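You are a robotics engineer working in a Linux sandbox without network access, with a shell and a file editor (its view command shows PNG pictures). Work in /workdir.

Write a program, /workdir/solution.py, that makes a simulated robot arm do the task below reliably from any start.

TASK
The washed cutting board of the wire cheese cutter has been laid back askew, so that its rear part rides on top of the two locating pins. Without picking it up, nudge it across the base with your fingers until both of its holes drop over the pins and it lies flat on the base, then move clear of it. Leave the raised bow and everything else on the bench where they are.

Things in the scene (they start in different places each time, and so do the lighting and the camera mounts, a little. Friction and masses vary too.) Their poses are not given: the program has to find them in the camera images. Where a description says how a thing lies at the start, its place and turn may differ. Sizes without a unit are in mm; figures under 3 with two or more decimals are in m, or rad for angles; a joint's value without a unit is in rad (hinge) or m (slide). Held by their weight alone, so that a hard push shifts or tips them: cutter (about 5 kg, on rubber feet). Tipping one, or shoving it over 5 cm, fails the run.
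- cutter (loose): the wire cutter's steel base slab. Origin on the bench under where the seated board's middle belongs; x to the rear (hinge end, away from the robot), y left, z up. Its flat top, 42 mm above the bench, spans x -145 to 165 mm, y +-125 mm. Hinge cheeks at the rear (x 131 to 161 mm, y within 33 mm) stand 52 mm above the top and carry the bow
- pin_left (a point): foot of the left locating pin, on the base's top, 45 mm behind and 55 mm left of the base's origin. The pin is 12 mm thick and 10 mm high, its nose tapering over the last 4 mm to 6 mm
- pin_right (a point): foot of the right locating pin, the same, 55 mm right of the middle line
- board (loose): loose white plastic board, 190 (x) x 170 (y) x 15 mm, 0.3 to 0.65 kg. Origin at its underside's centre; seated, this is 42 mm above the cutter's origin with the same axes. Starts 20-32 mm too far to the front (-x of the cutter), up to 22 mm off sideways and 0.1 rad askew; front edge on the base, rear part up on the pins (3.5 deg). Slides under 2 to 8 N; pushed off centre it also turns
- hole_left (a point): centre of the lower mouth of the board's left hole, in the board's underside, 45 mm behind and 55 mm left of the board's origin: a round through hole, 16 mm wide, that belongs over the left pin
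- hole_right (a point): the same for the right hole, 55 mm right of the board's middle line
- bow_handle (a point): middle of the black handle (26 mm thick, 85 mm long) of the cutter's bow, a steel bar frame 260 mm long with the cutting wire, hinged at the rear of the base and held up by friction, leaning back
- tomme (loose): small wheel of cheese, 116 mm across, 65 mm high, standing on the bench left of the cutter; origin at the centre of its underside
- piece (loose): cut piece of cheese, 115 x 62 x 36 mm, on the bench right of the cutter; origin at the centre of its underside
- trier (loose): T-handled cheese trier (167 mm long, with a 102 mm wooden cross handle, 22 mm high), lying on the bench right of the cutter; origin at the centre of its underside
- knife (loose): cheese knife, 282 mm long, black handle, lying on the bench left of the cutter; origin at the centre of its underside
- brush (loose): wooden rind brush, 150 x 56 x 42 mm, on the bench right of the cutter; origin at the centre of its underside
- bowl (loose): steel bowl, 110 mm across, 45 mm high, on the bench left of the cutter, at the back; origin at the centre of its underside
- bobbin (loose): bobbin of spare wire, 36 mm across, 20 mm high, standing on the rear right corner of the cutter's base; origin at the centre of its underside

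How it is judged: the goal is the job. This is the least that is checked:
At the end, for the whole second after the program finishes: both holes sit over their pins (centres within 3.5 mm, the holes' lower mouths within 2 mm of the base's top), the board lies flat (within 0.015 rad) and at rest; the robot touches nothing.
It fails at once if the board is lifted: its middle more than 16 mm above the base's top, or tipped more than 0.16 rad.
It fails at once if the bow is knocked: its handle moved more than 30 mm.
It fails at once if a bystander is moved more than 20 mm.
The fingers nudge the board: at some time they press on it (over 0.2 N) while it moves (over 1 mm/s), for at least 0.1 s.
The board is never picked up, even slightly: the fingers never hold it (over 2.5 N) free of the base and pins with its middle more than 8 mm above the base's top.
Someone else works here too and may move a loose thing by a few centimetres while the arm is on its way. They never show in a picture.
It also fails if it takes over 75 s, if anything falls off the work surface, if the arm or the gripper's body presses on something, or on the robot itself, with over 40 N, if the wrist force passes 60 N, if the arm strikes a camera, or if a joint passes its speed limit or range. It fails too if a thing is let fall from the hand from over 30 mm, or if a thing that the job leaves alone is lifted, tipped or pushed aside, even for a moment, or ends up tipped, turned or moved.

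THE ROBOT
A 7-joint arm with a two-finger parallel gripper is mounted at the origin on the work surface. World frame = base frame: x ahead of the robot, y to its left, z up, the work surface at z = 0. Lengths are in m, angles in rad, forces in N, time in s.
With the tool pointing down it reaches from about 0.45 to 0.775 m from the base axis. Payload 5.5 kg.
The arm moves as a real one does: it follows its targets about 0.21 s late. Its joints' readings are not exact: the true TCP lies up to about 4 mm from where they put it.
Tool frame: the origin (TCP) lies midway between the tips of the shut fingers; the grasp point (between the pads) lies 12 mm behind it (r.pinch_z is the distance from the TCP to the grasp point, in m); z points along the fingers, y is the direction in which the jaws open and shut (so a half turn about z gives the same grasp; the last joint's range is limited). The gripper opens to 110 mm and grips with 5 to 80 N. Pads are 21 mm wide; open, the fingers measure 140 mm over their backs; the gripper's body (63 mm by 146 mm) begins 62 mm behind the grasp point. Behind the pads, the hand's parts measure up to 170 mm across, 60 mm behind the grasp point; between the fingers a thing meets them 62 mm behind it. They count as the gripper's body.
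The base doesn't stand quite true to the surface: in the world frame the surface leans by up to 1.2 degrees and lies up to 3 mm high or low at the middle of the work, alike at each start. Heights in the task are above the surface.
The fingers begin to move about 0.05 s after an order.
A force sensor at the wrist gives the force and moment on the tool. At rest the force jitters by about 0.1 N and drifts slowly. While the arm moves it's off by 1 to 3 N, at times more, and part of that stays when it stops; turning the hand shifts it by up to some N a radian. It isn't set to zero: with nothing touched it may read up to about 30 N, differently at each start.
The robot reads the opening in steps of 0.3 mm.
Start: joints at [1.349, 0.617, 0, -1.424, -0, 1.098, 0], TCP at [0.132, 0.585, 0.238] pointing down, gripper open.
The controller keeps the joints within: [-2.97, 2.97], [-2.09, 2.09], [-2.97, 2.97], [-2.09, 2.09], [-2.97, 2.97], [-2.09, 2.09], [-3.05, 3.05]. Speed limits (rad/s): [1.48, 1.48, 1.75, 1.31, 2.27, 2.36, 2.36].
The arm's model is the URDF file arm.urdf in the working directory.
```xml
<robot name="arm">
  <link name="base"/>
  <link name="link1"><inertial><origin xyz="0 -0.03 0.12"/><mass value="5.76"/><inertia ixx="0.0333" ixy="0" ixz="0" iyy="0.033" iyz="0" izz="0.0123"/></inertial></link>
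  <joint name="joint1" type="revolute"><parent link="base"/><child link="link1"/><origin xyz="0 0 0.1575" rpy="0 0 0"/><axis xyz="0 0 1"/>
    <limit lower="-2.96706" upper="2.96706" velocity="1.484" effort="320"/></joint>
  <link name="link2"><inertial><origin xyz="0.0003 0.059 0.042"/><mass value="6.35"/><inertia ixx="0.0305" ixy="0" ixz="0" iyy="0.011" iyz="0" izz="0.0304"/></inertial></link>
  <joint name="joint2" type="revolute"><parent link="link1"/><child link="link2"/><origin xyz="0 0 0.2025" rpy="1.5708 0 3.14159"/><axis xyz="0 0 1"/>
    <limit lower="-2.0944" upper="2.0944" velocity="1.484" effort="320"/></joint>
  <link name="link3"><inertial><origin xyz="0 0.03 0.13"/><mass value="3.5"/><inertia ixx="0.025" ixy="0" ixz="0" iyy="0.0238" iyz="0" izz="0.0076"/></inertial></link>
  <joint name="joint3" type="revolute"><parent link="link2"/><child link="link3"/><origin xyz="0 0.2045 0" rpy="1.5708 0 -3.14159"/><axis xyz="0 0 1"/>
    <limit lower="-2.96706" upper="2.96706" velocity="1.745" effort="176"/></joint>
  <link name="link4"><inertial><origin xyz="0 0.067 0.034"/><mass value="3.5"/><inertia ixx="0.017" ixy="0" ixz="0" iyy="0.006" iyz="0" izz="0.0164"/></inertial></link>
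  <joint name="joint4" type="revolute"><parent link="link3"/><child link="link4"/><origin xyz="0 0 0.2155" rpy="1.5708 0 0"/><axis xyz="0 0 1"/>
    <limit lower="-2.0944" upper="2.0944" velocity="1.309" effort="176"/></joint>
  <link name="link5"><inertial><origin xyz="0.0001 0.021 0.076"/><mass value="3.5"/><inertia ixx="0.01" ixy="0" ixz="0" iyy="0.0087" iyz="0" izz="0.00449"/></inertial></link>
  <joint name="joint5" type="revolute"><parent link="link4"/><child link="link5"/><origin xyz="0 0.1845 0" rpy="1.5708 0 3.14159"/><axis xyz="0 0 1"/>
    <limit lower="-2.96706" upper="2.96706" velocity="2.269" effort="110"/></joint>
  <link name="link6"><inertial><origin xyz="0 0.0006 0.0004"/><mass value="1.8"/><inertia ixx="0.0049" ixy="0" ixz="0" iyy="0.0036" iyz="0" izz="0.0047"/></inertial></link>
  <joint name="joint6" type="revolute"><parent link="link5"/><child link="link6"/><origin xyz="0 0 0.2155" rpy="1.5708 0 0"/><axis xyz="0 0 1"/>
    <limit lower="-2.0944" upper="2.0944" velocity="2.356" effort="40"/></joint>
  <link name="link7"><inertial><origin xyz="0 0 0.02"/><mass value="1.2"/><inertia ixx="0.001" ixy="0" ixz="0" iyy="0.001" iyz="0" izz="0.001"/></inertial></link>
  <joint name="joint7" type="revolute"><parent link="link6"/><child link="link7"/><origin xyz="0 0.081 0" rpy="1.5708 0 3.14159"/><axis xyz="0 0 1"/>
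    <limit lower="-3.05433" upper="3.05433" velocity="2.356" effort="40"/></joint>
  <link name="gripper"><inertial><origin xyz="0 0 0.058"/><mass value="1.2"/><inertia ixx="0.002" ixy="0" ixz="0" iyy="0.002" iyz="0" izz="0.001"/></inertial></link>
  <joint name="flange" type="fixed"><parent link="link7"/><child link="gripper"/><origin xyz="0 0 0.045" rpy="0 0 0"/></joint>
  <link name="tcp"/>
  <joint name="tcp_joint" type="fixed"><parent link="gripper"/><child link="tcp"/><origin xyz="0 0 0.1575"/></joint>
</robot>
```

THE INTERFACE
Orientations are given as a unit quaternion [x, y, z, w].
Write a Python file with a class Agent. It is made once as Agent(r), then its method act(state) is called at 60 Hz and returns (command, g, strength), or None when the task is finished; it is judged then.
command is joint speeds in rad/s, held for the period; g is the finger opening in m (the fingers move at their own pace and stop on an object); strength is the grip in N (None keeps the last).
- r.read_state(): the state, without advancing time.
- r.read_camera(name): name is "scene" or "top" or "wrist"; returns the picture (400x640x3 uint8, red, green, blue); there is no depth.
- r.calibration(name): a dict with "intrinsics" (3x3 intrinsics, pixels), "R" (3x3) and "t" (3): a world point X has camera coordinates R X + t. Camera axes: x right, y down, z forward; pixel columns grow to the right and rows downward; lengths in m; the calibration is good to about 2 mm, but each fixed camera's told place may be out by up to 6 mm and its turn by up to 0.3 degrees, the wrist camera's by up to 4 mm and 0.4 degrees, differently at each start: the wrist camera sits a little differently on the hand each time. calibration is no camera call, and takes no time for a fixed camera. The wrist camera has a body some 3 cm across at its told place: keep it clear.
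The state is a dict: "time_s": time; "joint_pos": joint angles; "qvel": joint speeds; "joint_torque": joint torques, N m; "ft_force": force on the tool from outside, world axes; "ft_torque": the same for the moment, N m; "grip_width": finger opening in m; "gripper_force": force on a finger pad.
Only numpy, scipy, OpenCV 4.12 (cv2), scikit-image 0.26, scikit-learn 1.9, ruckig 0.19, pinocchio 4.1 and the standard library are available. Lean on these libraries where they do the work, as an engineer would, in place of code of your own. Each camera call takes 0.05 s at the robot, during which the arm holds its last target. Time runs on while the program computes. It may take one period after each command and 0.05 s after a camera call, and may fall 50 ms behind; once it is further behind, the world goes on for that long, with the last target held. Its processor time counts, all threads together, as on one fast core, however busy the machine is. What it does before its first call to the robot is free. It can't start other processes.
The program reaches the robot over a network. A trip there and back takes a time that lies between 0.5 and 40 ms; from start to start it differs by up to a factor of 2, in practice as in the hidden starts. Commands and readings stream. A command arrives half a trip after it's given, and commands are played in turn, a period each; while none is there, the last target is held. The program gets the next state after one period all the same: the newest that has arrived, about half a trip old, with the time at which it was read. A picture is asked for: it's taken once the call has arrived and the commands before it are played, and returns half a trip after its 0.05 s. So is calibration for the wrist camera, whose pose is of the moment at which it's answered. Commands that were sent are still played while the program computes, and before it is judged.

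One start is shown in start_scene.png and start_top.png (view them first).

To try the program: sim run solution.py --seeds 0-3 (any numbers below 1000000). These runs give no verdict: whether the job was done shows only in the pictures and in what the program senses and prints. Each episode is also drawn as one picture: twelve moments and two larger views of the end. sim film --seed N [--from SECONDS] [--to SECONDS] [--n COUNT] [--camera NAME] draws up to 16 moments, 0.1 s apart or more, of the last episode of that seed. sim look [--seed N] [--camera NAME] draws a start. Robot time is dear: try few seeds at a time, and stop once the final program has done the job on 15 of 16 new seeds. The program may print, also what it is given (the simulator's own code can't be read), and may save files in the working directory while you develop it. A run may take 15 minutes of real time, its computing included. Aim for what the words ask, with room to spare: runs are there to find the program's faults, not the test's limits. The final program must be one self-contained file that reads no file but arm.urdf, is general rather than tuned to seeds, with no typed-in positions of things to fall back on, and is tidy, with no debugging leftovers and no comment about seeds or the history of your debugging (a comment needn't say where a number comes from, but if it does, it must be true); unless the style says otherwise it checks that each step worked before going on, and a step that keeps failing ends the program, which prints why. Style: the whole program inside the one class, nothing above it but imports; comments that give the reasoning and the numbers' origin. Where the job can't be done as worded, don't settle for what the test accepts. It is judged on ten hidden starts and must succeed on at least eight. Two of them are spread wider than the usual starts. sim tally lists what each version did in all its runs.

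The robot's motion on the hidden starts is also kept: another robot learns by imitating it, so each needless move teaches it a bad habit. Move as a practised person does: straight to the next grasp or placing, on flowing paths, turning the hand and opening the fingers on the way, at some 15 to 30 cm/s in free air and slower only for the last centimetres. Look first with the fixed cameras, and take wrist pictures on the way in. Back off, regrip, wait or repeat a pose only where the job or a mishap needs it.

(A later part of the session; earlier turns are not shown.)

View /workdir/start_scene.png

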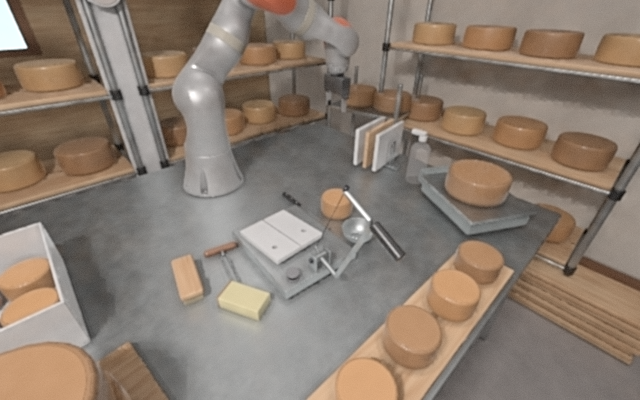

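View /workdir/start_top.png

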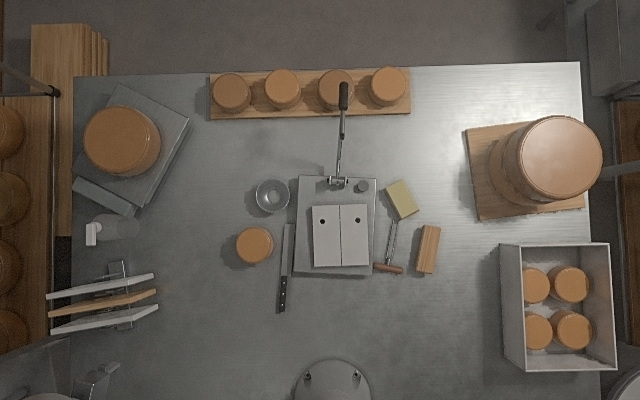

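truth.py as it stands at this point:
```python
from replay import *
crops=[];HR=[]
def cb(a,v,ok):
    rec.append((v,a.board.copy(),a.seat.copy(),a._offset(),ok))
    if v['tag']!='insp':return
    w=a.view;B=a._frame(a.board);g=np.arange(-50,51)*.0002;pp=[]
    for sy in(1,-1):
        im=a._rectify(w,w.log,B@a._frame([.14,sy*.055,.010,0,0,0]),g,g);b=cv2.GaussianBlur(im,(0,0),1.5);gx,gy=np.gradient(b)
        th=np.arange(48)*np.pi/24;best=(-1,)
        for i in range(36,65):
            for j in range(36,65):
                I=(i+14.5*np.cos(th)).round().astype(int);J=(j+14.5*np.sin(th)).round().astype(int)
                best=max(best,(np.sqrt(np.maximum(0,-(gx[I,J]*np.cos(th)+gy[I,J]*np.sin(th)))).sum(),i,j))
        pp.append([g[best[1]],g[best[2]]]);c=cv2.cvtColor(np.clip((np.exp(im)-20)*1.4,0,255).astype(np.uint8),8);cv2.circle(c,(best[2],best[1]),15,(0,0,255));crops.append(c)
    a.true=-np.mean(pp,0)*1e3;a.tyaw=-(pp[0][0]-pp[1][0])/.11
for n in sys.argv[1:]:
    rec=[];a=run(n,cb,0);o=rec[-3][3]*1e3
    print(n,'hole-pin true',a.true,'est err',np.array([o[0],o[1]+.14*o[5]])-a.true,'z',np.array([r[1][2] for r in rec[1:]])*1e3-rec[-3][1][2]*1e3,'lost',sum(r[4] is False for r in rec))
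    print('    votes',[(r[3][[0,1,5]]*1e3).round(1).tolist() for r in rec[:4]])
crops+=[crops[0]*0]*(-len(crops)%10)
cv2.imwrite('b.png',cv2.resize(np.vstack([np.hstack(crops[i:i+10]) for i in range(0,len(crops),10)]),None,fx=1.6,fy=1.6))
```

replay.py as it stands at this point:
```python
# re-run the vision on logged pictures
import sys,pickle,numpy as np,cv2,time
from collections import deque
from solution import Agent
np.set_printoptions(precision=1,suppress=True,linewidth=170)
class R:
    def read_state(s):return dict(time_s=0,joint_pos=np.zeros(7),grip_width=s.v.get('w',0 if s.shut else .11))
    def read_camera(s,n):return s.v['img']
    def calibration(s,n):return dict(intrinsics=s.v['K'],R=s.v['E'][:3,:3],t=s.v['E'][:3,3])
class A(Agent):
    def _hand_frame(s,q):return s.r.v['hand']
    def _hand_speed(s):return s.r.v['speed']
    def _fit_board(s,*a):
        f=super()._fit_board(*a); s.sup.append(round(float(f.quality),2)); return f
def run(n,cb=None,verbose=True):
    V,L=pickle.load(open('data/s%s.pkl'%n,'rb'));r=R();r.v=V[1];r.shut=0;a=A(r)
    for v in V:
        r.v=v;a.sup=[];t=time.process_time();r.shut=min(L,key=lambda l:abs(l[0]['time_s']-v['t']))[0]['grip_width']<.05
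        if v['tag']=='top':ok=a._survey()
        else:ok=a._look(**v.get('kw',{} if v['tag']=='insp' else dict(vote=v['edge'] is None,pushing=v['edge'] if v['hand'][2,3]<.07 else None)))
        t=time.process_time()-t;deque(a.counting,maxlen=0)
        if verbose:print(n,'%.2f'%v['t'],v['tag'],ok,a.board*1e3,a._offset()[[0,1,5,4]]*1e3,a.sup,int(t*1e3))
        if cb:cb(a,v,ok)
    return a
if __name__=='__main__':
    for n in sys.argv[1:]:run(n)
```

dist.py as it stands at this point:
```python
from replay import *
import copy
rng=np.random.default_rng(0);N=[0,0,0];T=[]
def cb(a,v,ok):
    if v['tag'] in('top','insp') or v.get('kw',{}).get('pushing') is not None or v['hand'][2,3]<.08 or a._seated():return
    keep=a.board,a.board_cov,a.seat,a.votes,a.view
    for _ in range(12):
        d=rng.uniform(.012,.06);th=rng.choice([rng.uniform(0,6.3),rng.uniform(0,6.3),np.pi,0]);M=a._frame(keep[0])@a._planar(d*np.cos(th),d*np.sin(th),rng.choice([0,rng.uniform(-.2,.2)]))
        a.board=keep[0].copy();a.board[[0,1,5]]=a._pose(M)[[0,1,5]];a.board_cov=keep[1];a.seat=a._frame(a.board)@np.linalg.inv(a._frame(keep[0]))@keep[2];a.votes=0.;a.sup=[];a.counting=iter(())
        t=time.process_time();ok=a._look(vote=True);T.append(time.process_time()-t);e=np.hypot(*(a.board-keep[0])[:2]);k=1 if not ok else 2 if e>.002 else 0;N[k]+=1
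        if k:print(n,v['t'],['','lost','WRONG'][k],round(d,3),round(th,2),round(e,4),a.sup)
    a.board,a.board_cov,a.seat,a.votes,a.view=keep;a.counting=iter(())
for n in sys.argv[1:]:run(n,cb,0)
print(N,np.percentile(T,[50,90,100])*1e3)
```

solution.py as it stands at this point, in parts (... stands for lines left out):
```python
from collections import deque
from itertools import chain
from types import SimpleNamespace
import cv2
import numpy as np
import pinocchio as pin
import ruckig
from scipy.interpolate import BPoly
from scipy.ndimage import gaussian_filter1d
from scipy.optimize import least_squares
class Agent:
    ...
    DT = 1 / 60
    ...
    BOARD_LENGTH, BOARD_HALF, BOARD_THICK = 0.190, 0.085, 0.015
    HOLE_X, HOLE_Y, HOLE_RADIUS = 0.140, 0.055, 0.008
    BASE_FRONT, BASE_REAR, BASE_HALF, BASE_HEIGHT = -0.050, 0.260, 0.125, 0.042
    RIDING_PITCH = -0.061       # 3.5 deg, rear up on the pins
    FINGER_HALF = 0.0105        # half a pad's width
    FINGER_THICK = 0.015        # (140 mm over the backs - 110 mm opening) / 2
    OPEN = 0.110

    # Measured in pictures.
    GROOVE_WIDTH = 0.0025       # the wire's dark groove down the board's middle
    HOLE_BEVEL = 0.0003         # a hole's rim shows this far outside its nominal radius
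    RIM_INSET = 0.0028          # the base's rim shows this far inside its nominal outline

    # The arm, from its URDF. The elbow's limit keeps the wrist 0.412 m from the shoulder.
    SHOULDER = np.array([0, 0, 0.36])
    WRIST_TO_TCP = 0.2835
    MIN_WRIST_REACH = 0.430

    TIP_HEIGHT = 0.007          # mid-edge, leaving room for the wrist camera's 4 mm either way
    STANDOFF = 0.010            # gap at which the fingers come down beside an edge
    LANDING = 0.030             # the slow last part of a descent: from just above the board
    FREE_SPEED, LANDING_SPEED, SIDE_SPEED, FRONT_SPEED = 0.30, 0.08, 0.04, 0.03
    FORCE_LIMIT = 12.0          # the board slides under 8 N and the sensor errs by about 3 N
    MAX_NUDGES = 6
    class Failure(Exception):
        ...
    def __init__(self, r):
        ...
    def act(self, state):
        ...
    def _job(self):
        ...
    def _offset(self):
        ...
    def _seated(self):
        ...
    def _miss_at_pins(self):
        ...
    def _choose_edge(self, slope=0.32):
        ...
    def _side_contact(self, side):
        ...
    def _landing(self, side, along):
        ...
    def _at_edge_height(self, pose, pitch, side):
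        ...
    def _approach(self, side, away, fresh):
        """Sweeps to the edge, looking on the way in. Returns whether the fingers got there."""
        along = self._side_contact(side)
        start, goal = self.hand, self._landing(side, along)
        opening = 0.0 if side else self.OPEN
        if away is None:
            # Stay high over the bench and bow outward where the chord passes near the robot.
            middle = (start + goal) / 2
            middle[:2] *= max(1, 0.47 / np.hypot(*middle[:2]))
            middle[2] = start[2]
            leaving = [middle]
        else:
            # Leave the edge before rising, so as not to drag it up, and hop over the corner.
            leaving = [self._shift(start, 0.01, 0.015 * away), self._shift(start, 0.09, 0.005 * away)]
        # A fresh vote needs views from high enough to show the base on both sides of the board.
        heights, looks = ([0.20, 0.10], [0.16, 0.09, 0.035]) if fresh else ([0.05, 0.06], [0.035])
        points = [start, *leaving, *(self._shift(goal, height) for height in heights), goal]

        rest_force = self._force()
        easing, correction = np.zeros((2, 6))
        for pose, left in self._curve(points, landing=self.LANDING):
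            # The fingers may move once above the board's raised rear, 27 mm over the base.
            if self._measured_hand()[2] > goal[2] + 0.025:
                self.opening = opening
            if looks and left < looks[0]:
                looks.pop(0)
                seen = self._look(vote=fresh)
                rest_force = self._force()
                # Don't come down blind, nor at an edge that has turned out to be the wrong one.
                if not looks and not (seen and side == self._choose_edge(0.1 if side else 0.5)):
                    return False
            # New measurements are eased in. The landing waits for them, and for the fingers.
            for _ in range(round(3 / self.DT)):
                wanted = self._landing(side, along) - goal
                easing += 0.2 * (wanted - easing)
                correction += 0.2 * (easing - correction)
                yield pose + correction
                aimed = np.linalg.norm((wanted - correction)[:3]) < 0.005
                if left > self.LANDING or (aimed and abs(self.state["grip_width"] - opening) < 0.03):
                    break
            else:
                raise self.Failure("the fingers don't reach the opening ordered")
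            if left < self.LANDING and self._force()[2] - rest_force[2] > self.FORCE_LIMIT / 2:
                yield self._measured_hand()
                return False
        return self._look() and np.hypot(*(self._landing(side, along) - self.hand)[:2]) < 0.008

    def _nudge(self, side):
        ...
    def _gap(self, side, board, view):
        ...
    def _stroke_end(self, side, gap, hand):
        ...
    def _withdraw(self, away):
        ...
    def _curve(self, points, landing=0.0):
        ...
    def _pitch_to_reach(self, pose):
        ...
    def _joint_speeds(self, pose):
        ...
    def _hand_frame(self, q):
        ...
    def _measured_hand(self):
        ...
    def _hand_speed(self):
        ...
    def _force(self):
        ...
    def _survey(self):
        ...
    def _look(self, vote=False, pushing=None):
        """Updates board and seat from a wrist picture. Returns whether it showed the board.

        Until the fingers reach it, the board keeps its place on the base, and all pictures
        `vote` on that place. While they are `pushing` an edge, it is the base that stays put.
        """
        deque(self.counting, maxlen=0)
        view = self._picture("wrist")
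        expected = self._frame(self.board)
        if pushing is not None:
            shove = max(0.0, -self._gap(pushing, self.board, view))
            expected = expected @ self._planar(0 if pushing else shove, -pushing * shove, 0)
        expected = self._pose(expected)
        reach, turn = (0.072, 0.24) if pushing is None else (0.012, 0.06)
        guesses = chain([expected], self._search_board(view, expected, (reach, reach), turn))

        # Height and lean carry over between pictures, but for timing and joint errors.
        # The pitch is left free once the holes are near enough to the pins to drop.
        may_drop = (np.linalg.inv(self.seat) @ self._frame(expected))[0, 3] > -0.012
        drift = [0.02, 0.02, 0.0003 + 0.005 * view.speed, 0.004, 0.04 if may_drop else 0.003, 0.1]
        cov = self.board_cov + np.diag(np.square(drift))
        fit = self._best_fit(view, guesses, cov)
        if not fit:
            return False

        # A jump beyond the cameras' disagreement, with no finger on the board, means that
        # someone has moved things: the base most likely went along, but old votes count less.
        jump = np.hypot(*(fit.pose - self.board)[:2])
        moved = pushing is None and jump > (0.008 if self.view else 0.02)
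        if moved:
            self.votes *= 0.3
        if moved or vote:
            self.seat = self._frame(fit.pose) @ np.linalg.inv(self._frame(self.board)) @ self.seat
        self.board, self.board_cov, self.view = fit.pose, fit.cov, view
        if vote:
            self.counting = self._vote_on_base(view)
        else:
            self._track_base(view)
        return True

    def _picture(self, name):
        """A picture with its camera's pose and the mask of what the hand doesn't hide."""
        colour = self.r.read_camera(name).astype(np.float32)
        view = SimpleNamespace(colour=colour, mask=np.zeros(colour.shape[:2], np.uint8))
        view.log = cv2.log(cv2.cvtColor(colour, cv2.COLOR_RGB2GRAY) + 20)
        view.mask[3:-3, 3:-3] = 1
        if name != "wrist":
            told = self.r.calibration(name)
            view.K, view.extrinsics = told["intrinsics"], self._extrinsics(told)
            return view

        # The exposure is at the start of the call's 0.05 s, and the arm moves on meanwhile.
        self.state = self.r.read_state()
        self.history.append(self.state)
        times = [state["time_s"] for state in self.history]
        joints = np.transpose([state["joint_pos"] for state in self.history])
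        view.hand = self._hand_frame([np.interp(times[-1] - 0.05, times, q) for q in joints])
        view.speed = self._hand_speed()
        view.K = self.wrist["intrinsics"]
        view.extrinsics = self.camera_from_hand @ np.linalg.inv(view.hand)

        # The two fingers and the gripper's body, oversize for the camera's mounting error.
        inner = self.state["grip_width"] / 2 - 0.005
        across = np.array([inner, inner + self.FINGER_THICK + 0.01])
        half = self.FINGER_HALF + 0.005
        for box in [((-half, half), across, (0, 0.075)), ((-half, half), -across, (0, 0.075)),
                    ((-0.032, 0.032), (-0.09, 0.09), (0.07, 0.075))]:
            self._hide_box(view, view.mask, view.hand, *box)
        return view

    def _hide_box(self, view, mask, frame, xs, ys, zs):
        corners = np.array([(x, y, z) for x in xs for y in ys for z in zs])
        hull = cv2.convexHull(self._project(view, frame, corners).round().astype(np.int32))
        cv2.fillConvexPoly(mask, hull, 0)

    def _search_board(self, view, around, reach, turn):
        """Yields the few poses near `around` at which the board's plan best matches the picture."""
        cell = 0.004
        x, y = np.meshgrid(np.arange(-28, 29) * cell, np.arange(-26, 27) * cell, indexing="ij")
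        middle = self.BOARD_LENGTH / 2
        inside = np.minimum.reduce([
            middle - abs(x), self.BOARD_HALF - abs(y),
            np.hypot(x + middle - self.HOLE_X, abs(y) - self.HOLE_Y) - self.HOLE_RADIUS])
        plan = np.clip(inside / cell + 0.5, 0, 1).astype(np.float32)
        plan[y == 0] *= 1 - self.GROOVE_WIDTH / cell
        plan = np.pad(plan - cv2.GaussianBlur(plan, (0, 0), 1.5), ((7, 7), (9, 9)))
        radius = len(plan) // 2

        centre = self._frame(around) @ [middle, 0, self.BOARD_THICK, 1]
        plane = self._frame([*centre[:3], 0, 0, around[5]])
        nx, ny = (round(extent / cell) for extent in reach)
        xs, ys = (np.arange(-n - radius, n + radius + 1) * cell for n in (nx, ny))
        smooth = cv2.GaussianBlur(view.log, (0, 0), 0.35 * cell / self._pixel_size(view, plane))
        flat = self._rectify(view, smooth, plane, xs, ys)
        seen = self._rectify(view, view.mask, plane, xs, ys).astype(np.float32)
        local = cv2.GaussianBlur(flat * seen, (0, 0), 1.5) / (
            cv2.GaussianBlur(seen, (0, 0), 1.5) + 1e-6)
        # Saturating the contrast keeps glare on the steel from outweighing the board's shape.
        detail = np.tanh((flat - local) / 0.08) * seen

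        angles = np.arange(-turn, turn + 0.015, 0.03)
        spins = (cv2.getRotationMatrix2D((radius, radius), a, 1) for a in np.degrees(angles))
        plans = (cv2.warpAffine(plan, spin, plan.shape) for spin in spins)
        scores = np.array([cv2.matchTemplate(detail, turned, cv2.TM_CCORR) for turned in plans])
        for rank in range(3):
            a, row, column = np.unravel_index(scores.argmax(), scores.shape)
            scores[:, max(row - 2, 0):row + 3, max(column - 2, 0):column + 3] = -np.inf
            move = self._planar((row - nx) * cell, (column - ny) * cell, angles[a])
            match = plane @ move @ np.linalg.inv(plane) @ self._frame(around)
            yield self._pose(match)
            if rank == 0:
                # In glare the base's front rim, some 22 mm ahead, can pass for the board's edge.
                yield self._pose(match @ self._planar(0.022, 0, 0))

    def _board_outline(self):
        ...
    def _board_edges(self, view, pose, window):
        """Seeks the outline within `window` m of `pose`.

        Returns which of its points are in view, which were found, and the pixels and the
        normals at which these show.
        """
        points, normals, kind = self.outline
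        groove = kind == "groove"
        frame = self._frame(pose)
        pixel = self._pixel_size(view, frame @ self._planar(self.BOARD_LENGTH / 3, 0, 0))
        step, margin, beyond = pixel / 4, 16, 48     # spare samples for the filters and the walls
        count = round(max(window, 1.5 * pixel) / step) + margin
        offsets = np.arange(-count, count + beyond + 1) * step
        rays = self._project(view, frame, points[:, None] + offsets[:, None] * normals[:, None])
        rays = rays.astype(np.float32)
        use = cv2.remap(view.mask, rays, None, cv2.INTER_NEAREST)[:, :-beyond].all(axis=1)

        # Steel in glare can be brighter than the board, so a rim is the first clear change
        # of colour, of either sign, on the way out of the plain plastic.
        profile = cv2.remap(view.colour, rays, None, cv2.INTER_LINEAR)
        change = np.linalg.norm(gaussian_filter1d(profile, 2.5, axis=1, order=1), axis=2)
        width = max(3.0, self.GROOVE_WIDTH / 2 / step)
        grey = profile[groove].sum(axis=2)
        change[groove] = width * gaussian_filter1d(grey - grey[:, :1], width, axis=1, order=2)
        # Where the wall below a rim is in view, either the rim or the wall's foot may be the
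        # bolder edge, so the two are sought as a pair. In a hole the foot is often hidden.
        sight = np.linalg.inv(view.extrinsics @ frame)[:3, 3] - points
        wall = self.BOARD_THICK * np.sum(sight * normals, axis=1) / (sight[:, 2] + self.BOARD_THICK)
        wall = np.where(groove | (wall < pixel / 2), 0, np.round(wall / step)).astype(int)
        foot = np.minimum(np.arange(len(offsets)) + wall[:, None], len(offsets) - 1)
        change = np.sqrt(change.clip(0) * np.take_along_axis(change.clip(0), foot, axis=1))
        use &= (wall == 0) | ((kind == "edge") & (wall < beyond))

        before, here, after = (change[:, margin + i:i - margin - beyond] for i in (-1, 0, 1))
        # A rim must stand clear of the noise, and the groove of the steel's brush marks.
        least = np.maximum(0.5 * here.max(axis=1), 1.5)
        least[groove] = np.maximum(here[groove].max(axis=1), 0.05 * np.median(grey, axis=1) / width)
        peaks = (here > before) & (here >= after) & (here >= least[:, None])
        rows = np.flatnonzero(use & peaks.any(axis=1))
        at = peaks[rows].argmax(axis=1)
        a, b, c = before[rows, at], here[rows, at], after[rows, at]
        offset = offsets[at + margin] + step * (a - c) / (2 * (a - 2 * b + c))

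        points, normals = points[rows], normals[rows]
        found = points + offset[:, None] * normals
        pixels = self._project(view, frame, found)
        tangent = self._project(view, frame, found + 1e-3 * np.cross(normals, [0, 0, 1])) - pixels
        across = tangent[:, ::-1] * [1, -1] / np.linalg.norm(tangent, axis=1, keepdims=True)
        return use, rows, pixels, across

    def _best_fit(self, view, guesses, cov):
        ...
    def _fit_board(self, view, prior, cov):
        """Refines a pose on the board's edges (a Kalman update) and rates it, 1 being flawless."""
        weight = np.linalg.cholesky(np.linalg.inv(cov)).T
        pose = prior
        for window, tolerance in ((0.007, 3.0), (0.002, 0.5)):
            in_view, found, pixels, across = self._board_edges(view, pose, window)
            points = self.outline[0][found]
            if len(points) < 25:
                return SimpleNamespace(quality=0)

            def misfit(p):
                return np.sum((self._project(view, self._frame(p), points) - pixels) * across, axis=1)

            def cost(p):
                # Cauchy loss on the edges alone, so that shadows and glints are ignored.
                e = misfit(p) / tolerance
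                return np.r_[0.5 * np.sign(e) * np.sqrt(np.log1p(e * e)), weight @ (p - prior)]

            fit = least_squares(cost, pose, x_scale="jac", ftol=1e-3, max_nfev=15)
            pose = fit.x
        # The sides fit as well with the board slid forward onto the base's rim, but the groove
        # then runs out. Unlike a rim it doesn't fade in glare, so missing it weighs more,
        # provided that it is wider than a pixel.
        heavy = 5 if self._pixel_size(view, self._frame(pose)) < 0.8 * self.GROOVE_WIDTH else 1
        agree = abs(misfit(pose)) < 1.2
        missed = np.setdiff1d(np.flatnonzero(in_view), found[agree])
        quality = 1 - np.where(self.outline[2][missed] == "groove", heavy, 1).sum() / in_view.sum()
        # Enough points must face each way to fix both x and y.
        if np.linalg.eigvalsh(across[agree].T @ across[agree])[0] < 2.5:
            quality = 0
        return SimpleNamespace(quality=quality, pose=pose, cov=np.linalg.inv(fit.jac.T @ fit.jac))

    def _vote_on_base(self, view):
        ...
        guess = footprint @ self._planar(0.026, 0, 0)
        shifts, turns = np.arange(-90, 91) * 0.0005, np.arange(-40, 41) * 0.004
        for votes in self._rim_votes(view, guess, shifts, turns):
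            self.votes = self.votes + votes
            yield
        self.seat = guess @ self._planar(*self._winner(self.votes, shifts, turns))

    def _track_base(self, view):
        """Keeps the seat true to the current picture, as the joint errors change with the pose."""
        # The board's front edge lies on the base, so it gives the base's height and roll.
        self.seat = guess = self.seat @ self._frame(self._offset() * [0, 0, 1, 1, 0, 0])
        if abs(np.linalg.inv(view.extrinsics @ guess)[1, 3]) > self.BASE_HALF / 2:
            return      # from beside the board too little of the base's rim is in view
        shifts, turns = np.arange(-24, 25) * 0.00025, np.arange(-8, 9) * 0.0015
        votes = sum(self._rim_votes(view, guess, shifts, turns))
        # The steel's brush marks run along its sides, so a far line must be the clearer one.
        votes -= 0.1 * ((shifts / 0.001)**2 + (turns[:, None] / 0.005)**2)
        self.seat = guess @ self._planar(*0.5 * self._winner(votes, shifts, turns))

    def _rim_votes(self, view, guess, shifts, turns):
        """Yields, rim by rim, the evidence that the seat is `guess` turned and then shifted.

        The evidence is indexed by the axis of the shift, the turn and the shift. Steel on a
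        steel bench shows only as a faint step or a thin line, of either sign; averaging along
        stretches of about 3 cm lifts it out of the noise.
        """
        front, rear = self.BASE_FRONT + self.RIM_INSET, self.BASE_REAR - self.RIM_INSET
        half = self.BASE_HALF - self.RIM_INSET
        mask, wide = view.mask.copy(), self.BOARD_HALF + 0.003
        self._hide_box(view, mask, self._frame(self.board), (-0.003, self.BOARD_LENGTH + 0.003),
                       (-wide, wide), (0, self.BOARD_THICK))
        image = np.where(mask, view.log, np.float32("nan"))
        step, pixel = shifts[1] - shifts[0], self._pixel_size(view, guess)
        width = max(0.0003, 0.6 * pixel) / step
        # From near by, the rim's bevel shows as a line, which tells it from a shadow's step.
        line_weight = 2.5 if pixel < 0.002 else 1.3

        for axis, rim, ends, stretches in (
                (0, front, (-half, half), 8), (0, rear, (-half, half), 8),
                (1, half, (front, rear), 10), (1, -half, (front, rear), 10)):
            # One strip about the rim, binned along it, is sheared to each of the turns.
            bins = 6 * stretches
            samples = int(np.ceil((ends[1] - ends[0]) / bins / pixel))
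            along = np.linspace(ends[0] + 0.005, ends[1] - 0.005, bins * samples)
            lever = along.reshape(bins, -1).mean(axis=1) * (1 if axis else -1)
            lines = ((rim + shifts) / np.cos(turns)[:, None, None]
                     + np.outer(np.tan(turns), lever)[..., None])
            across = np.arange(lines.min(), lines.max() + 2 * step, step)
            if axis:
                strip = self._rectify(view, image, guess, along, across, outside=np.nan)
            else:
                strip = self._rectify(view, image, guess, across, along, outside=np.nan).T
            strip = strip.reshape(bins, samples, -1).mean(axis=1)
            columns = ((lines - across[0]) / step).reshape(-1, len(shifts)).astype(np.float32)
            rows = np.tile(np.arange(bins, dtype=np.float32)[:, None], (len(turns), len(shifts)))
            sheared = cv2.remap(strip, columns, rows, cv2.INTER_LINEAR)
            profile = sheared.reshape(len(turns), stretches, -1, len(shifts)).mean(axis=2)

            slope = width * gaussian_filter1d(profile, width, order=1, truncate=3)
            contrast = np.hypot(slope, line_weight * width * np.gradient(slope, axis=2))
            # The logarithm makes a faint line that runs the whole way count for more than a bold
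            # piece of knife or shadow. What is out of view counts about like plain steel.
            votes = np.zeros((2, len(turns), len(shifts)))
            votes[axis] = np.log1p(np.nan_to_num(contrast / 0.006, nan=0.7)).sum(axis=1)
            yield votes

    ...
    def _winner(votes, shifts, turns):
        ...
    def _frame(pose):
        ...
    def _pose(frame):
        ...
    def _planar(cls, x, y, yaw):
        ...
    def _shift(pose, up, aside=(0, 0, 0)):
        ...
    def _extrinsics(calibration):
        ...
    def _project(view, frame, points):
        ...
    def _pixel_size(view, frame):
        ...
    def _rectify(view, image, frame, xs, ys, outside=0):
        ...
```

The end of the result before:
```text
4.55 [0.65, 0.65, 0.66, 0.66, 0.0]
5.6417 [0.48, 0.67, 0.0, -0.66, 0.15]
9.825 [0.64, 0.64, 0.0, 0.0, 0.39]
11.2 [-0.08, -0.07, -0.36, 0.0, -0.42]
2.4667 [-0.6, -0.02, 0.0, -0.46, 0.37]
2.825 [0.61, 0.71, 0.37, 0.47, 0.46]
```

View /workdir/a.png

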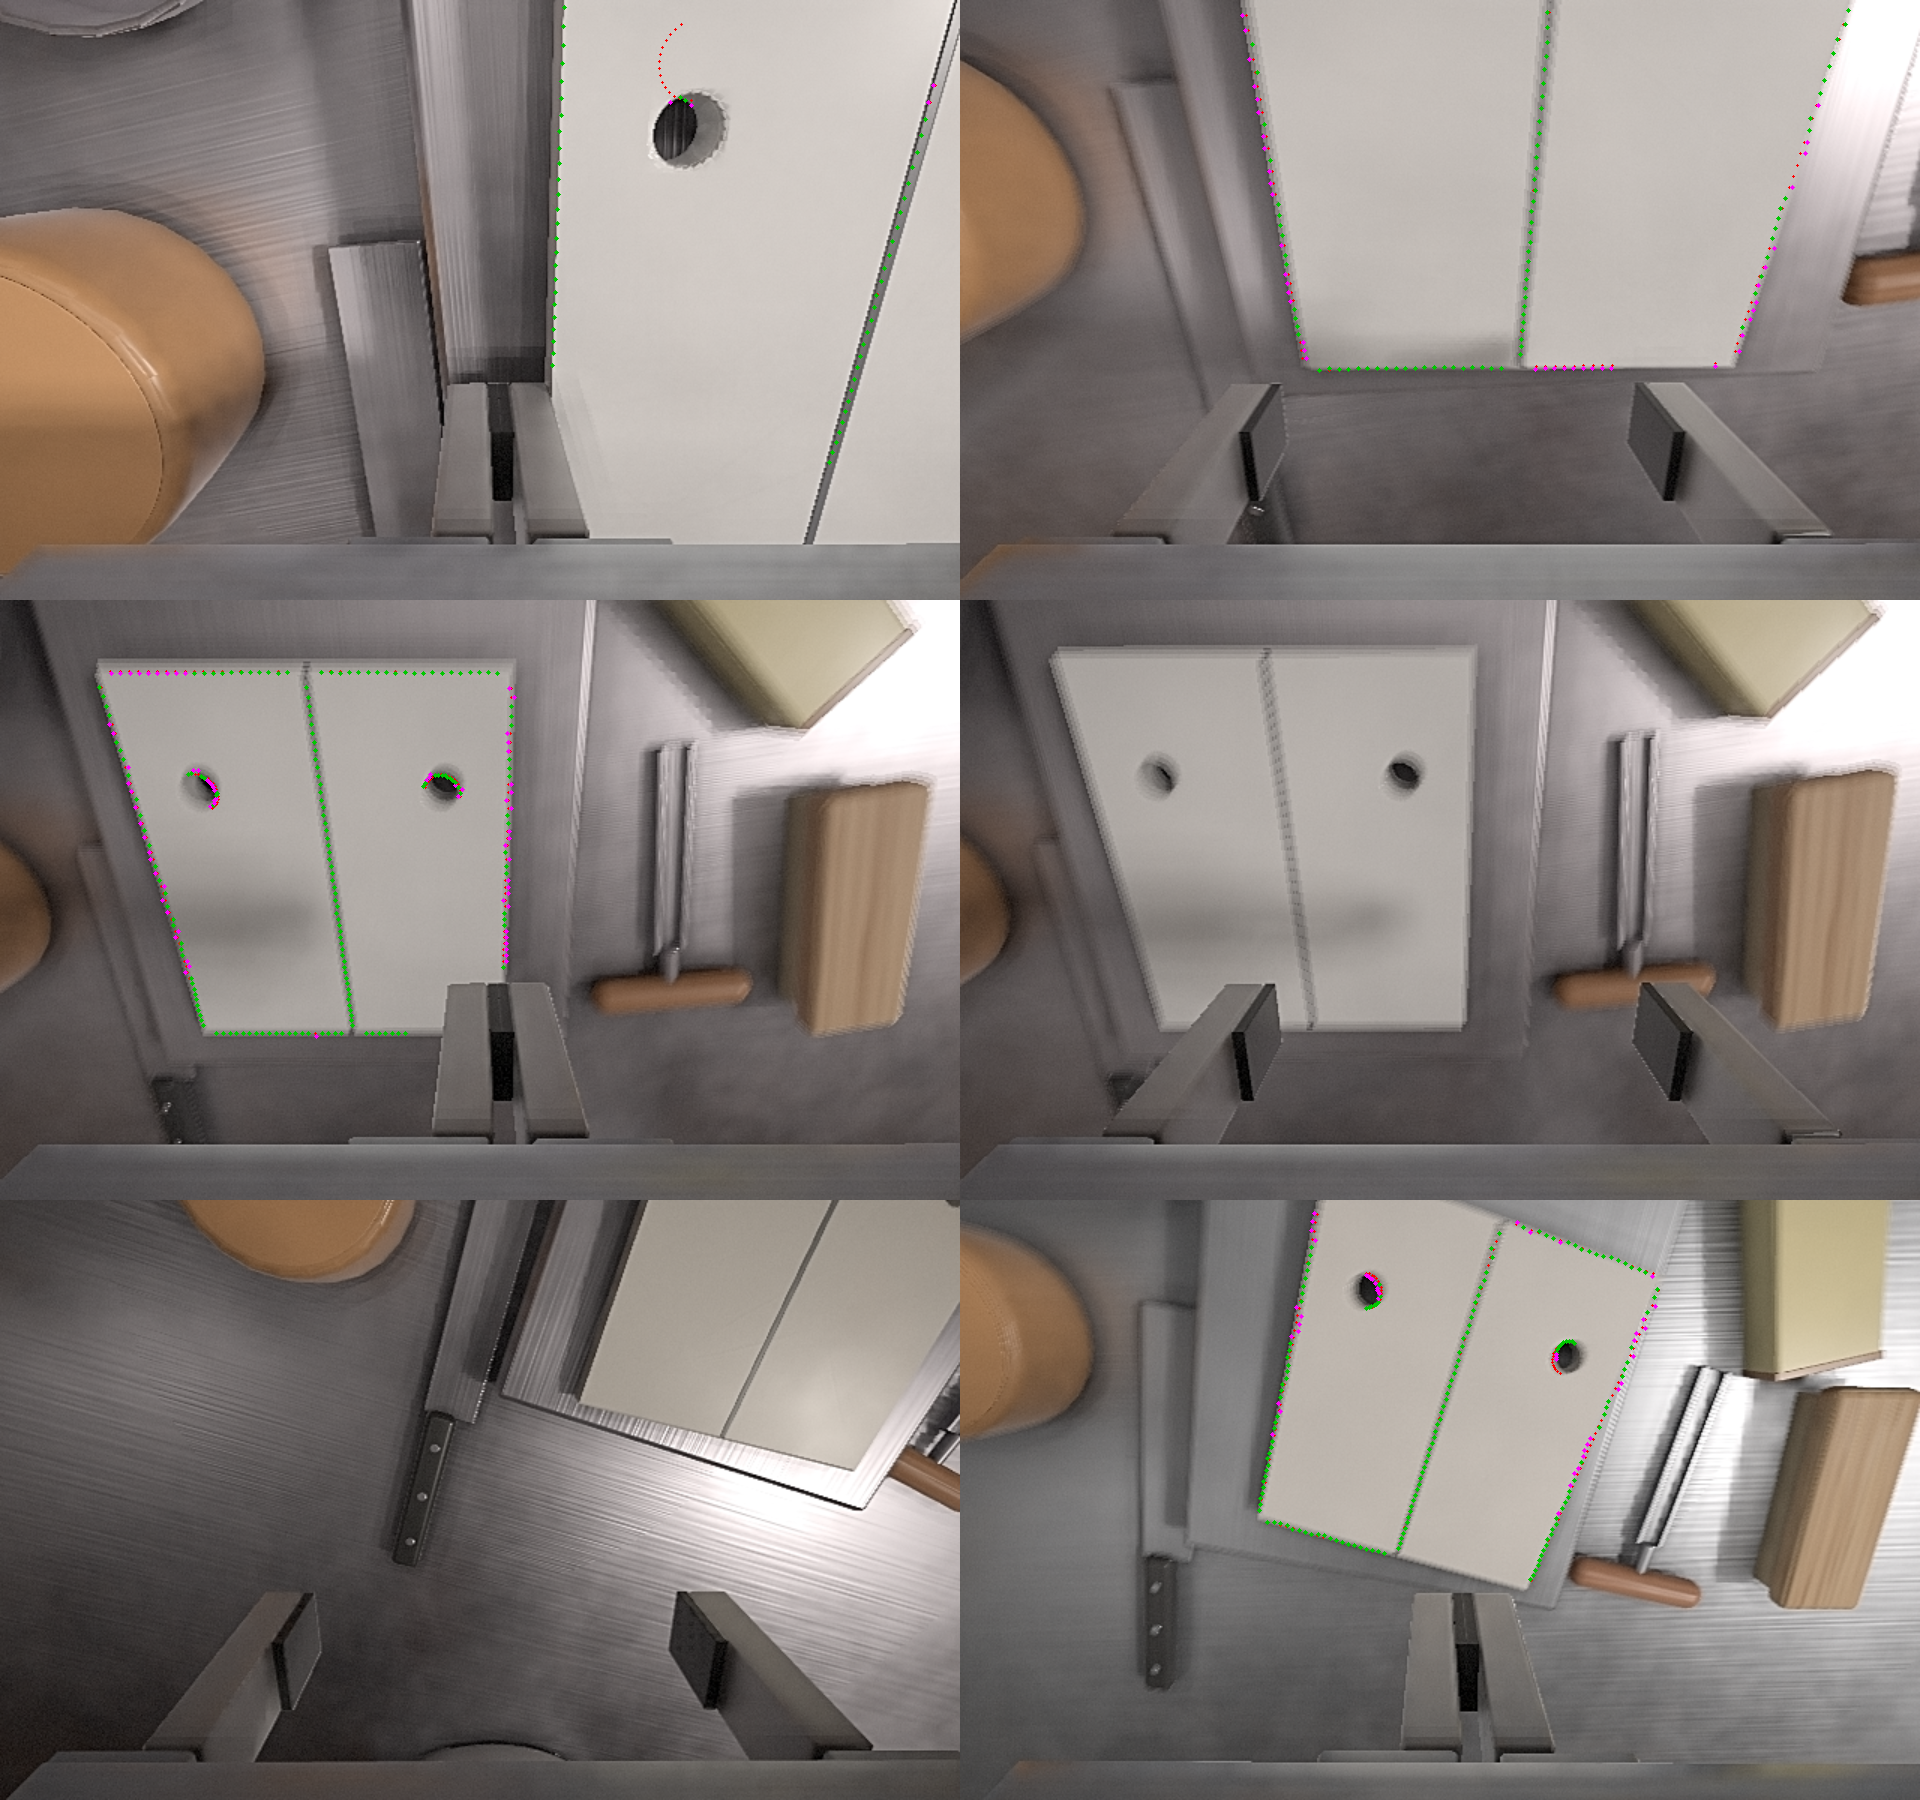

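```bash
cd /workdir; export OMP_NUM_THREADS=1; python3 - <<'E'
s=open('solution.py').read()
def rep(a,b):
    global s
    assert s.count(a)==1,(s.count(a),a)
    s=s.replace(a,b)
def block(a,b,new):
    global s
    i=s.index(a);j=s.index(b,i);s=s[:i]+new+s[j:]
rep("SimpleNamespace(colour=colour, mask","SimpleNamespace(colour=colour, speed=0.0, mask")
block("        reach, turn = (0.072","        # Height and lean carry",'''        guesses = chain([expected], self._search_board(view, expected, (0.016, 0.016), 0.06))
        if pushing is None:
            guesses = chain(guesses, self._search_board(view, expected, (0.072, 0.072), 0.24))

''')
block("        if not fit:\n            return False","        if vote:\n",'''        if not fit:
            return False
        # A jump beyond the cameras' disagreement is a misfit if the fingers are on the board;
        # otherwise someone has moved things, and the earlier votes count for less.
        jumped = np.hypot(*(fit.pose - expected)[:2]) > (0.009 if self.view else 0.02)
        if jumped and pushing is not None:
            return False
        if jumped:
            self.votes *= 0.3

        carried = self._frame(fit.pose) @ np.linalg.inv(self._frame(self.board)) @ self.seat
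        self.board, self.board_cov, self.view = fit.pose, fit.cov, view
''')
rep('''        if vote:
            self.counting = self._vote_on_base(view)
        else:
            self._track_base(view)
''','''        if vote:
            self.seat, self.counting = carried, self._vote_on_base(view)
        else:
            # After a jump, the base's rim shows whether it went along with the board.
            seats = [carried, self.seat] if jumped else [self.seat]
            _, self.seat = max((self._track_base(view, seat) for seat in seats), key=lambda t: t[0])
''')
block("    def _track_base","    def _rim_votes",'''    def _track_base(self, view, seat):
        """Returns the evidence for the base near `seat`, and the seat moved halfway to it."""
        # The board's front edge lies on the base, so it gives the base's height and roll.
        offset = self._pose(np.linalg.inv(seat) @ self._frame(self.board))
        seat = seat @ self._frame(offset * [0, 0, 1, 1, 0, 0])
        if abs(np.linalg.inv(view.extrinsics @ self._frame(self.board))[1, 3]) > self.BASE_HALF / 2:
            return 0, seat      # from beside the board too little of the base's rim is in view
        shifts, turns = np.arange(-24, 25) * 0.00025, np.arange(-8, 9) * 0.0015
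        votes = sum(self._rim_votes(view, seat, shifts, turns))
        # The steel's brush marks run along its sides, so a far line must be the clearer one.
        votes -= 0.1 * ((shifts / 0.001)**2 + (turns[:, None] / 0.005)**2)
        move = self._planar(*self._winner(votes, shifts, turns) / 2)
        return votes.max(axis=(1, 2)).sum(), seat @ move

''')
rep('''        change = np.linalg.norm(gaussian_filter1d(profile, 2.5, axis=1, order=1), axis=2)
        width = max(3.0, self.GROOVE_WIDTH / 2 / step)
''','''        smear = self.SMEAR_TIME * view.speed / step
        sharpness = np.hypot(2.5, smear)
        slope = sharpness * gaussian_filter1d(profile, sharpness, axis=1, order=1)
        change = np.linalg.norm(slope, axis=2)
        change[(kind == "hole")[:, None] & (slope.sum(axis=2) > 0)] = 0     # a hole is darker
        width = np.hypot(max(3.0, self.GROOVE_WIDTH / 2 / step), smear)
''')
s=s.replace("sharpness","soft")
rep("0.5 * here.max(axis=1), 1.5)","0.5 * here.max(axis=1), 4)")
rep("0.05 * np.median(grey","0.03 * np.median(grey")
rep("    RIM_INSET = 0.0028          # the base's rim shows this far inside its nominal outline\n","    RIM_INSET = 0.0028          # the base's rim shows this far inside its nominal outline\n    SMEAR_TIME = 0.005          # motion blur: its spread is up to about the travel in this time\n")
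rep('''        pose = prior
        for window''','''        pose = prior
        pixel = self._pixel_size(view, self._frame(prior))
        blur = np.hypot(1, self.SMEAR_TIME * view.speed / pixel)    # widens the pixel tolerances
        for window''')
rep("e = misfit(p) / tolerance","e = misfit(p) / (tolerance * blur)")
rep("abs(misfit(pose)) < 1.2","abs(misfit(pose)) < 1.2 * blur")
rep('''Unlike a rim it doesn't fade in glare, so missing it weighs more,
        # provided that it is wider than a pixel.
        heavy = 5 if self._pixel_size(view, self._frame(pose)) < 0.8''','''So missing the groove weighs more, if it is wider than a pixel.
        heavy = 4 if pixel < 0.8''')
rep("        plan[y == 0] *= 1 - self.GROOVE_WIDTH / cell\n","        plan[y == 0] *= -0.5    # the groove, overdrawn: it tells the board from the base's outline\n")
# retries where a look must succeed
rep('''                seen = self._look(vote=fresh)
''','''                # The last look may be repeated: the arm slows meanwhile, which cures any blur.
                seen = any(self._look(vote=fresh) for _ in range(1 if looks else 3))
''')
rep('''        return self._look() and np.hypot(''','''        seen = any(self._look() for _ in range(2))
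        return seen and np.hypot(''')
rep('''def _search_board(self, view, around, reach, turn):''','''def _search_board(self, view, around, reach, turn, count=3):''')
rep("(0.016, 0.016), 0.06))","(0.016, 0.016), 0.06, count=1))")
rep("for rank in range(3):","for rank in range(count):")
rep("if rank == 0:","if rank == 0 and count > 1:")
rep("Yields the few poses near","Yields the `count` poses near")
open('solution.py','w').write(s)
E
S="0 1 2 3 4 5 6 521 530 526 504"; python3 truth.py $S | grep -v votes; python3 replay.py 512 507; python3 replay.py $S | awk -F'[' '{print $NF}' | tr '\n' ' '; python3 dist.py $S 507
```

```text
0 hole-pin true [ 0.2 -0. ] est err [-0.  -0.6] z [-4.8 -3.1 -0.5 -0.2 -0.3 -0.2  0.   0.2  0.3] lost 0
1 hole-pin true [ 2. -0.] est err [ 0.2 -0.1] z [-1.6 -1.6 -1.2 -0.9 -1.  -1.  -0.5 -0.1 -0.1 -0.   0.1  0.   0.  -0.1 -0.1] lost 0
2 hole-pin true [0.3 0.6] est err [ 0.7 -0.2] z [-1.3 -1.7 -1.2 -1.6 -1.4 -1.4 -1.2 -1.  -0.9 -0.5 -0.3 -0.2  0.   0.  -0. ] lost 0
3 hole-pin true [0.3 0.4] est err [ 0.  -0.2] z [-4.1 -1.  -0.5 -0.2 -0.2 -0.1 -0.   0.  -0.1  0.1] lost 0
4 hole-pin true [0.7 0.4] est err [-0.3 -0.7] z [-1.2 -0.4 -0.1  0.1  0.2  0.1 -0.  -0.7 -0.4 -0.2 -0.1 -0.   0.   0.1  0.2] lost 0
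5 hole-pin true [1.9 0.2] est err [-0.4  0.2] z [ 0.1  0.8  1.5  1.1  0.8  0.9 -0.  -0.  -0.1 -0.   0.   0.  -0.   0. ] lost 0
6 hole-pin true [ 0.3 -0.1] est err [ 0.5 -0.9] z [-4.3 -3.  -2.4 -2.4 -1.7 -1.9 -0.9 -0.4 -0.3 -0.2 -0.1  0.  -0.1 -0. ] lost 0
521 hole-pin true [1.  0.4] est err [0.6 0.5] z [-1.5 -0.6 -0.2 -0.3 -0.5 -0.6 -0.4 -1.1 -0.6 -0.2 -0.1 -0.   0.   0.3  0.2] lost 0
530 hole-pin true [1.4 0.2] est err [-0.2 -1. ] z [-3.7 -0.8 -0.1 -0.3 -0.1 -0.1 -0.1  0.   0.3  0.2] lost 0
526 hole-pin true [0.3 0.4] est err [0.1 0.7] z [-1.  -1.  -2.3 -1.6 -1.4 -1.2 -1.2 -1.2 -1.2 -1.1 -0.5 -0.3 -0.2  0.   0.1  0. ] lost 2
504 hole-pin true [ 0.8 -0.8] est err [ 0.6 -0. ] z [-3.8 -1.4 -0.3 -0.9 -0.7 -0.7 -0.5 -0.1  0.  -0.5 -0.5] lost 0
512 0.01 top None [ 366.   162.1   42.6    2.9  -63.1 -214.7] [-28.   19.9 -52.  -61. ] [1.0] 98
512 2.57 vote True [ 365.8  158.    41.9    2.3  -53.6 -219.1] [-25.4  22.2 -64.  -61. ] [0.98] 20
512 3.48 look True [ 366.   158.4   45.    10.2  -51.7 -216. ] [-25.3  22.6 -60.4 -59.6] [1.0] 21
512 3.89 look True [ 366.   158.5   46.1   13.7  -51.  -218.4] [-25.3  22.7 -62.6 -59.1] [1.0] 17
512 4.55 look True [ 364.8  144.6   46.1   17.2  -49.4 -192.6] [-24.4   8.8 -36.6 -57.2] [0.67, 0.67] 39
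512 5.64 look True [ 364.9  142.8   46.8   21.5  -46.5 -188.3] [-25.1   8.  -35.9 -54.5] [0.96] 25
512 6.47 look True [ 365.8  144.    45.    14.3  -47.3 -190.2] [-25.7   9.6 -39.7 -55. ] [0.98] 25
512 6.92 look True [ 365.9  143.8   45.3   13.   -48.2 -189.4] [-26.4   9.2 -40.4 -55.8] [0.99] 23
512 7.32 look True [ 370.7  139.7   45.3   12.2  -49.6 -159.5] [-21.5   5.6 -11.3 -56.8] [0.99] 24
512 7.85 look True [ 376.1  133.8   45.3   12.1  -51.6 -141.2] [-15.5   0.3   7.  -58.7] [0.99] 23
512 8.40 look True [ 378.5  133.1   45.2   12.2  -53.4 -149.2] [-13.3  -0.1  -1.  -60.5] [0.99] 22
512 8.60 look True [ 378.7  133.1   45.2   12.3  -54.1 -149.3] [-13.1  -0.2  -1.8 -61.2] [1.0] 21
512 9.53 vote True [ 382.9  129.6   49.    11.4  -54.4 -143.2] [-27.5  19.7 -48.  -61. ] [0.95] 19
512 9.82 vote True [ 381.3  130.7   48.5    9.3  -51.3 -144. ] [-27.   19.1 -44.  -61. ] [0.92] 19
512 10.28 vote True [ 378.7  132.9   47.    12.2  -49.9 -148. ] [-28.5   0.1  -4.  -61. ] [0.98] 20
512 11.20 LOST True [ 376.4  135.3   49.7   15.9  -53.3 -146.9] [-15.5   0.1  -4.  -61. ] [0.86, 0.88] 41
512 11.57 vote True [ 376.9  134.6   46.    13.1  -51.7 -146.5] [-15.5   0.1  -4.  -61. ] [0.94] 21
512 11.95 vote True [ 378.5  133.2   43.8   12.5  -51.6 -147.5] [-14.5   0.    0.  -61. ] [0.94] 20
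512 12.60 look True [ 379.3  132.7   44.5   13.5  -51.8 -147.1] [-13.4   0.2   0.4 -61.2] [0.99] 24
512 13.07 look True [ 379.7  132.6   45.2   12.2  -53.7 -147. ] [-13.2  -0.2   0.5 -63.1] [0.99] 22
512 13.48 look True [ 386.7  131.4   45.3   11.4  -55.4 -146.3] [ -5.7  -0.3   1.1 -64.8] [0.99] 22
512 13.78 look True [ 393.5  131.3   45.2   11.6   10.9 -138.2] [0.5 0.6 7.  1.6] [0.99] 25
512 14.82 look True [ 392.6  131.5   45.6   11.1   10.2 -138. ] [0.7 0.5 5.7 0.9] [0.99] 18
512 16.65 insp True [ 392.4  132.    45.7   14.6    6.2 -139.1] [ 0.5  0.9  4.7 -3. ] [0.97] 18
507 0.01 top None [429.9  12.5  41.1   2.  -62.1  65.4] [-29.4  -4.4  72.  -61. ] [1.0] 82
507 2.47 LOST True [426.5   0.4  38.6  -2.6 -54.2  50.5] [-29.4  -4.9  72.  -61. ] [-0.25, 0.69, 0.69, 0.83, 0.4, 0.96] 124
507 2.83 vote True [427.2   3.2  42.4  10.1 -53.   50.8] [-29.9  -4.2  64.  -61. ] [0.98] 19
507 3.19 vote True [428.    3.4  43.6  14.1 -55.7  53.1] [-29.9  -3.7  64.  -61. ] [0.98] 20
507 3.83 look True [428.1   3.   43.6  16.5 -57.7  52.8] [-29.7  -3.7  64.7 -62.9] [0.97] 22
507 4.29 look True [427.9   3.   43.6  16.6 -57.6  52.5] [-29.7  -3.8  61.3 -62.8] [0.98] 21
507 4.68 look True [432.6   2.5  43.6  17.5 -58.7  36. ] [-25.   -4.4  46.4 -64.1] [0.97] 22
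507 5.08 look True [442.4   1.2  43.6  18.3 -60.7  10. ] [-15.9  -5.1  20.6 -66.5] [0.98] 22
507 5.83 look True [457.5  -0.9  43.8  19.7 -63.3 -10.5] [ -0.7  -7.1   2.4 -69.5] [0.99] 22
507 6.29 look True [459.2  -0.9  43.6  19.8 -67.6 -13.3] [  0.9  -7.3   2.  -73.9] [0.97] 21
507 7.13 vote True [459.5  -0.   43.1  20.  -70.8 -13.5] [-29.9  -3.7  64.  -61. ] [0.95] 19
507 7.42 vote True [459.5   0.7  43.5  19.8 -71.1 -13.8] [-29.9  -3.7  64.  -61. ] [1.0] 20
507 7.80 vote True [459.8   0.3  44.7  18.6 -70.9 -14.2] [-29.9  -3.7  64.  -61. ] [0.99] 19
507 8.44 look True [460.    0.1  44.4  21.9 -71.3 -13.1] [-29.8  -3.9  65.3 -61.1] [1.0] 17
507 8.85 look True [460.    0.3  44.2  24.6 -71.8 -13.6] [-29.8  -3.7  65.  -61.5] [1.0] 16
507 9.36 look False [460.    0.3  44.2  24.6 -71.8 -13.6] [-29.8  -3.7  65.  -61.5] [-0.48, -0.54] 41
507 10.40 look True [459.6   5.7  42.9  20.  -66.4 -14.6] [-30.6   1.6  63.7 -56.4] [0.57, 0.17, 0.17, 0.26, 0.26, 0.51] 124
507 12.16 insp True [458.6   5.   40.9  28.9 -59.9  14. ] [-31.6  -1.5  89.5 -48.5] [0.73, 0.75] 41
1.0] 91 0.0, 0.97] 39 0.97] 19 0.99] 19 0.98] 20 0.99] 19 0.99] 20 0.98] 20 1.0] 15 1.0] 15 1.0] 73 -0.21, 1.0] 32 0.99] 14 0.98] 17 1.0] 15 0.97] 14 0.94] 14 0.97] 21 0.98] 20 0.97] 21 0.93] 22 0.95] 21 0.92] 21 0.98] 19 0.87, 0.87] 33 1.0] 16 1.0] 75 0.43, 0.97] 34 1.0] 17 0.99] 16 0.99] 16 0.97] 14 0.97] 13 0.95] 14 0.98] 21 0.99] 20 0.99] 19 0.98] 20 0.97] 20 0.94] 20 1.0] 16 0.99] 15 1.0] 74 1.0] 17 0.99] 18 0.99] 17 0.96] 22 0.96] 19 0.96] 19 0.98] 19 0.9] 21 1.0] 16 1.0] 15 1.0] 74 0.98] 15 0.97] 15 0.99] 16 0.94] 16 0.91] 14 0.97] 15 0.92] 14 1.0] 21 1.0] 19 1.0] 19 1.0] 19 1.0] 19 0.94] 20 1.0] 16 1.0] 14 1.0] 70 1.0] 16 0.99] 16 0.97] 17 0.9] 15 0.94] 15 0.95] 15 0.89] 23 0.96] 21 0.98] 21 0.98] 22 0.98] 22 0.97] 23 0.93] 17 0.99] 18 1.0] 74 0.93] 17 0.99] 16 0.83, 0.83] 36 0.92] 16 0.97] 15 0.85, 0.85] 35 1.0] 22 1.0] 20 1.0] 19 1.0] 19 1.0] 19 1.0] 19 1.0] 16 1.0] 15 1.0] 71 0.98] 16 1.0] 16 0.99] 17 0.99] 15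 1.0] 14 0.99] 16 0.99] 16 0.97] 23 0.99] 21 0.97] 20 0.98] 21 0.98] 20 0.81, 0.96] 44 0.99] 16 0.98] 16 1.0] 73 0.86, 0.8] 36 0.97] 16 0.98] 17 0.89] 21 0.96] 20 0.96] 19 0.95] 20 0.94] 21 1.0] 17 0.99] 16 1.0] 74 0.92] 16 1.0] 17 1.0] 15 1.0] 16 1.0] 15 1.0] 15 0.95] 15 0.83, 0.92] 36 -0.39, 0.91] 47 0.99] 19 0.97] 21 0.98] 20 0.93] 21 1.0] 21 0.92] 17 0.95] 18 1.0] 74 0.72, 0.96] 35 0.95] 17 0.98] 18 0.93] 22 0.9] 20 0.93] 21 0.96] 21 0.84, 0.84] 43 0.94] 21 1.0] 17 0.94] 16 0 2.9667 WRONG 0.031 3.14 0.0225 [-0.06, 0.79, 0.79]
2 7.0917 WRONG 0.025 3.14 0.0105 [0.52, 0.88]
3 2.4667 WRONG 0.025 2.74 0.0154 [0.4, 0.8, 0.8]
3 2.4667 WRONG 0.052 0.0 0.0155 [0.0, 0.0, 0.8, 0.78]
3 3.1667 WRONG 0.021 2.96 0.0142 [0.78, 0.73]
4 6.2417 WRONG 0.014 3.14 0.0082 [0.9]
530 2.7 WRONG 0.029 0.28 0.0026 [0.0, 0.0, 0.38, 0.64, 0.6, 0.79]
530 2.7 WRONG 0.02 0.0 0.0026 [0.0, 0.78, 0.41, 0.61, 0.63, 0.78]
507 2.4667 WRONG 0.031 0.91 0.003 [0.0, 0.82, 0.69, 0.75]
507 2.4667 WRONG 0.057 3.14 0.0117 [-0.58, 0.27, 0.73, 0.0, 0.5, 0.32]
507 2.4667 WRONG 0.016 3.14 0.0133 [0.78, 0.75]
507 2.4667 WRONG 0.046 3.14 0.0124 [0.42, 0.6, 0.77, 0.0, 0.6, 0.75]
507 2.4667 WRONG 0.027 0.0 0.0117 [0.0, 0.29, 0.73, 0.0, 0.48, 0.0]
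507 2.4667 WRONG 0.051 3.82 0.0027 [-0.58, -0.61, 0.68, 0.77, 0.55, 0.73]
507 2.4667 WRONG 0.016 5.22 0.0114 [0.0, 0.74, 0.74]
507 2.4667 WRONG 0.026 0.0 0.0029 [0.0, 0.75, 0.69, 0.78]
507 2.4667 WRONG 0.045 5.43 0.0028 [0.0, 0.0, 0.69, 0.79, 0.51, 0.76]
507 10.4 lost 0.028 0.02 0.0279 [-0.47, -0.42, 0.26, 0.0, 0.28, 0.47]
507 10.4 lost 0.056 3.14 0.0559 [0.33, 0.38, 0.24, 0.3, 0.49, 0.43]
507 10.4 lost 0.022 3.14 0.0215 [0.44, 0.45, 0.24, 0.32, 0.27, 0.44]
507 10.4 lost 0.05 5.54 0.05 [-0.43, -0.41, 0.24, 0.27, 0.32, 0.29]
507 10.4 lost 0.028 3.14 0.0277 [0.49, 0.49, 0.24, 0.27, 0.32, 0.49]
507 10.4 lost 0.029 3.47 0.0292 [0.48, 0.46, 0.25, 0.0, 0.28, 0.44]
507 10.4 lost 0.051 3.48 0.0513 [0.0, 0.38, 0.24, 0.29, 0.48, 0.28]
507 10.4 lost 0.022 5.22 0.022 [-0.52, -0.44, 0.24, 0.3, 0.33, 0.19]
507 10.4 lost 0.016 2.57 0.0159 [0.52, 0.24, 0.25, 0.31, 0.0, 0.48]
507 10.4 lost 0.048 3.14 0.0482 [0.36, 0.0, 0.25, 0.28, 0.29, 0.17]
[537, 10, 17] [ 63.1  80.2 124.3]
```

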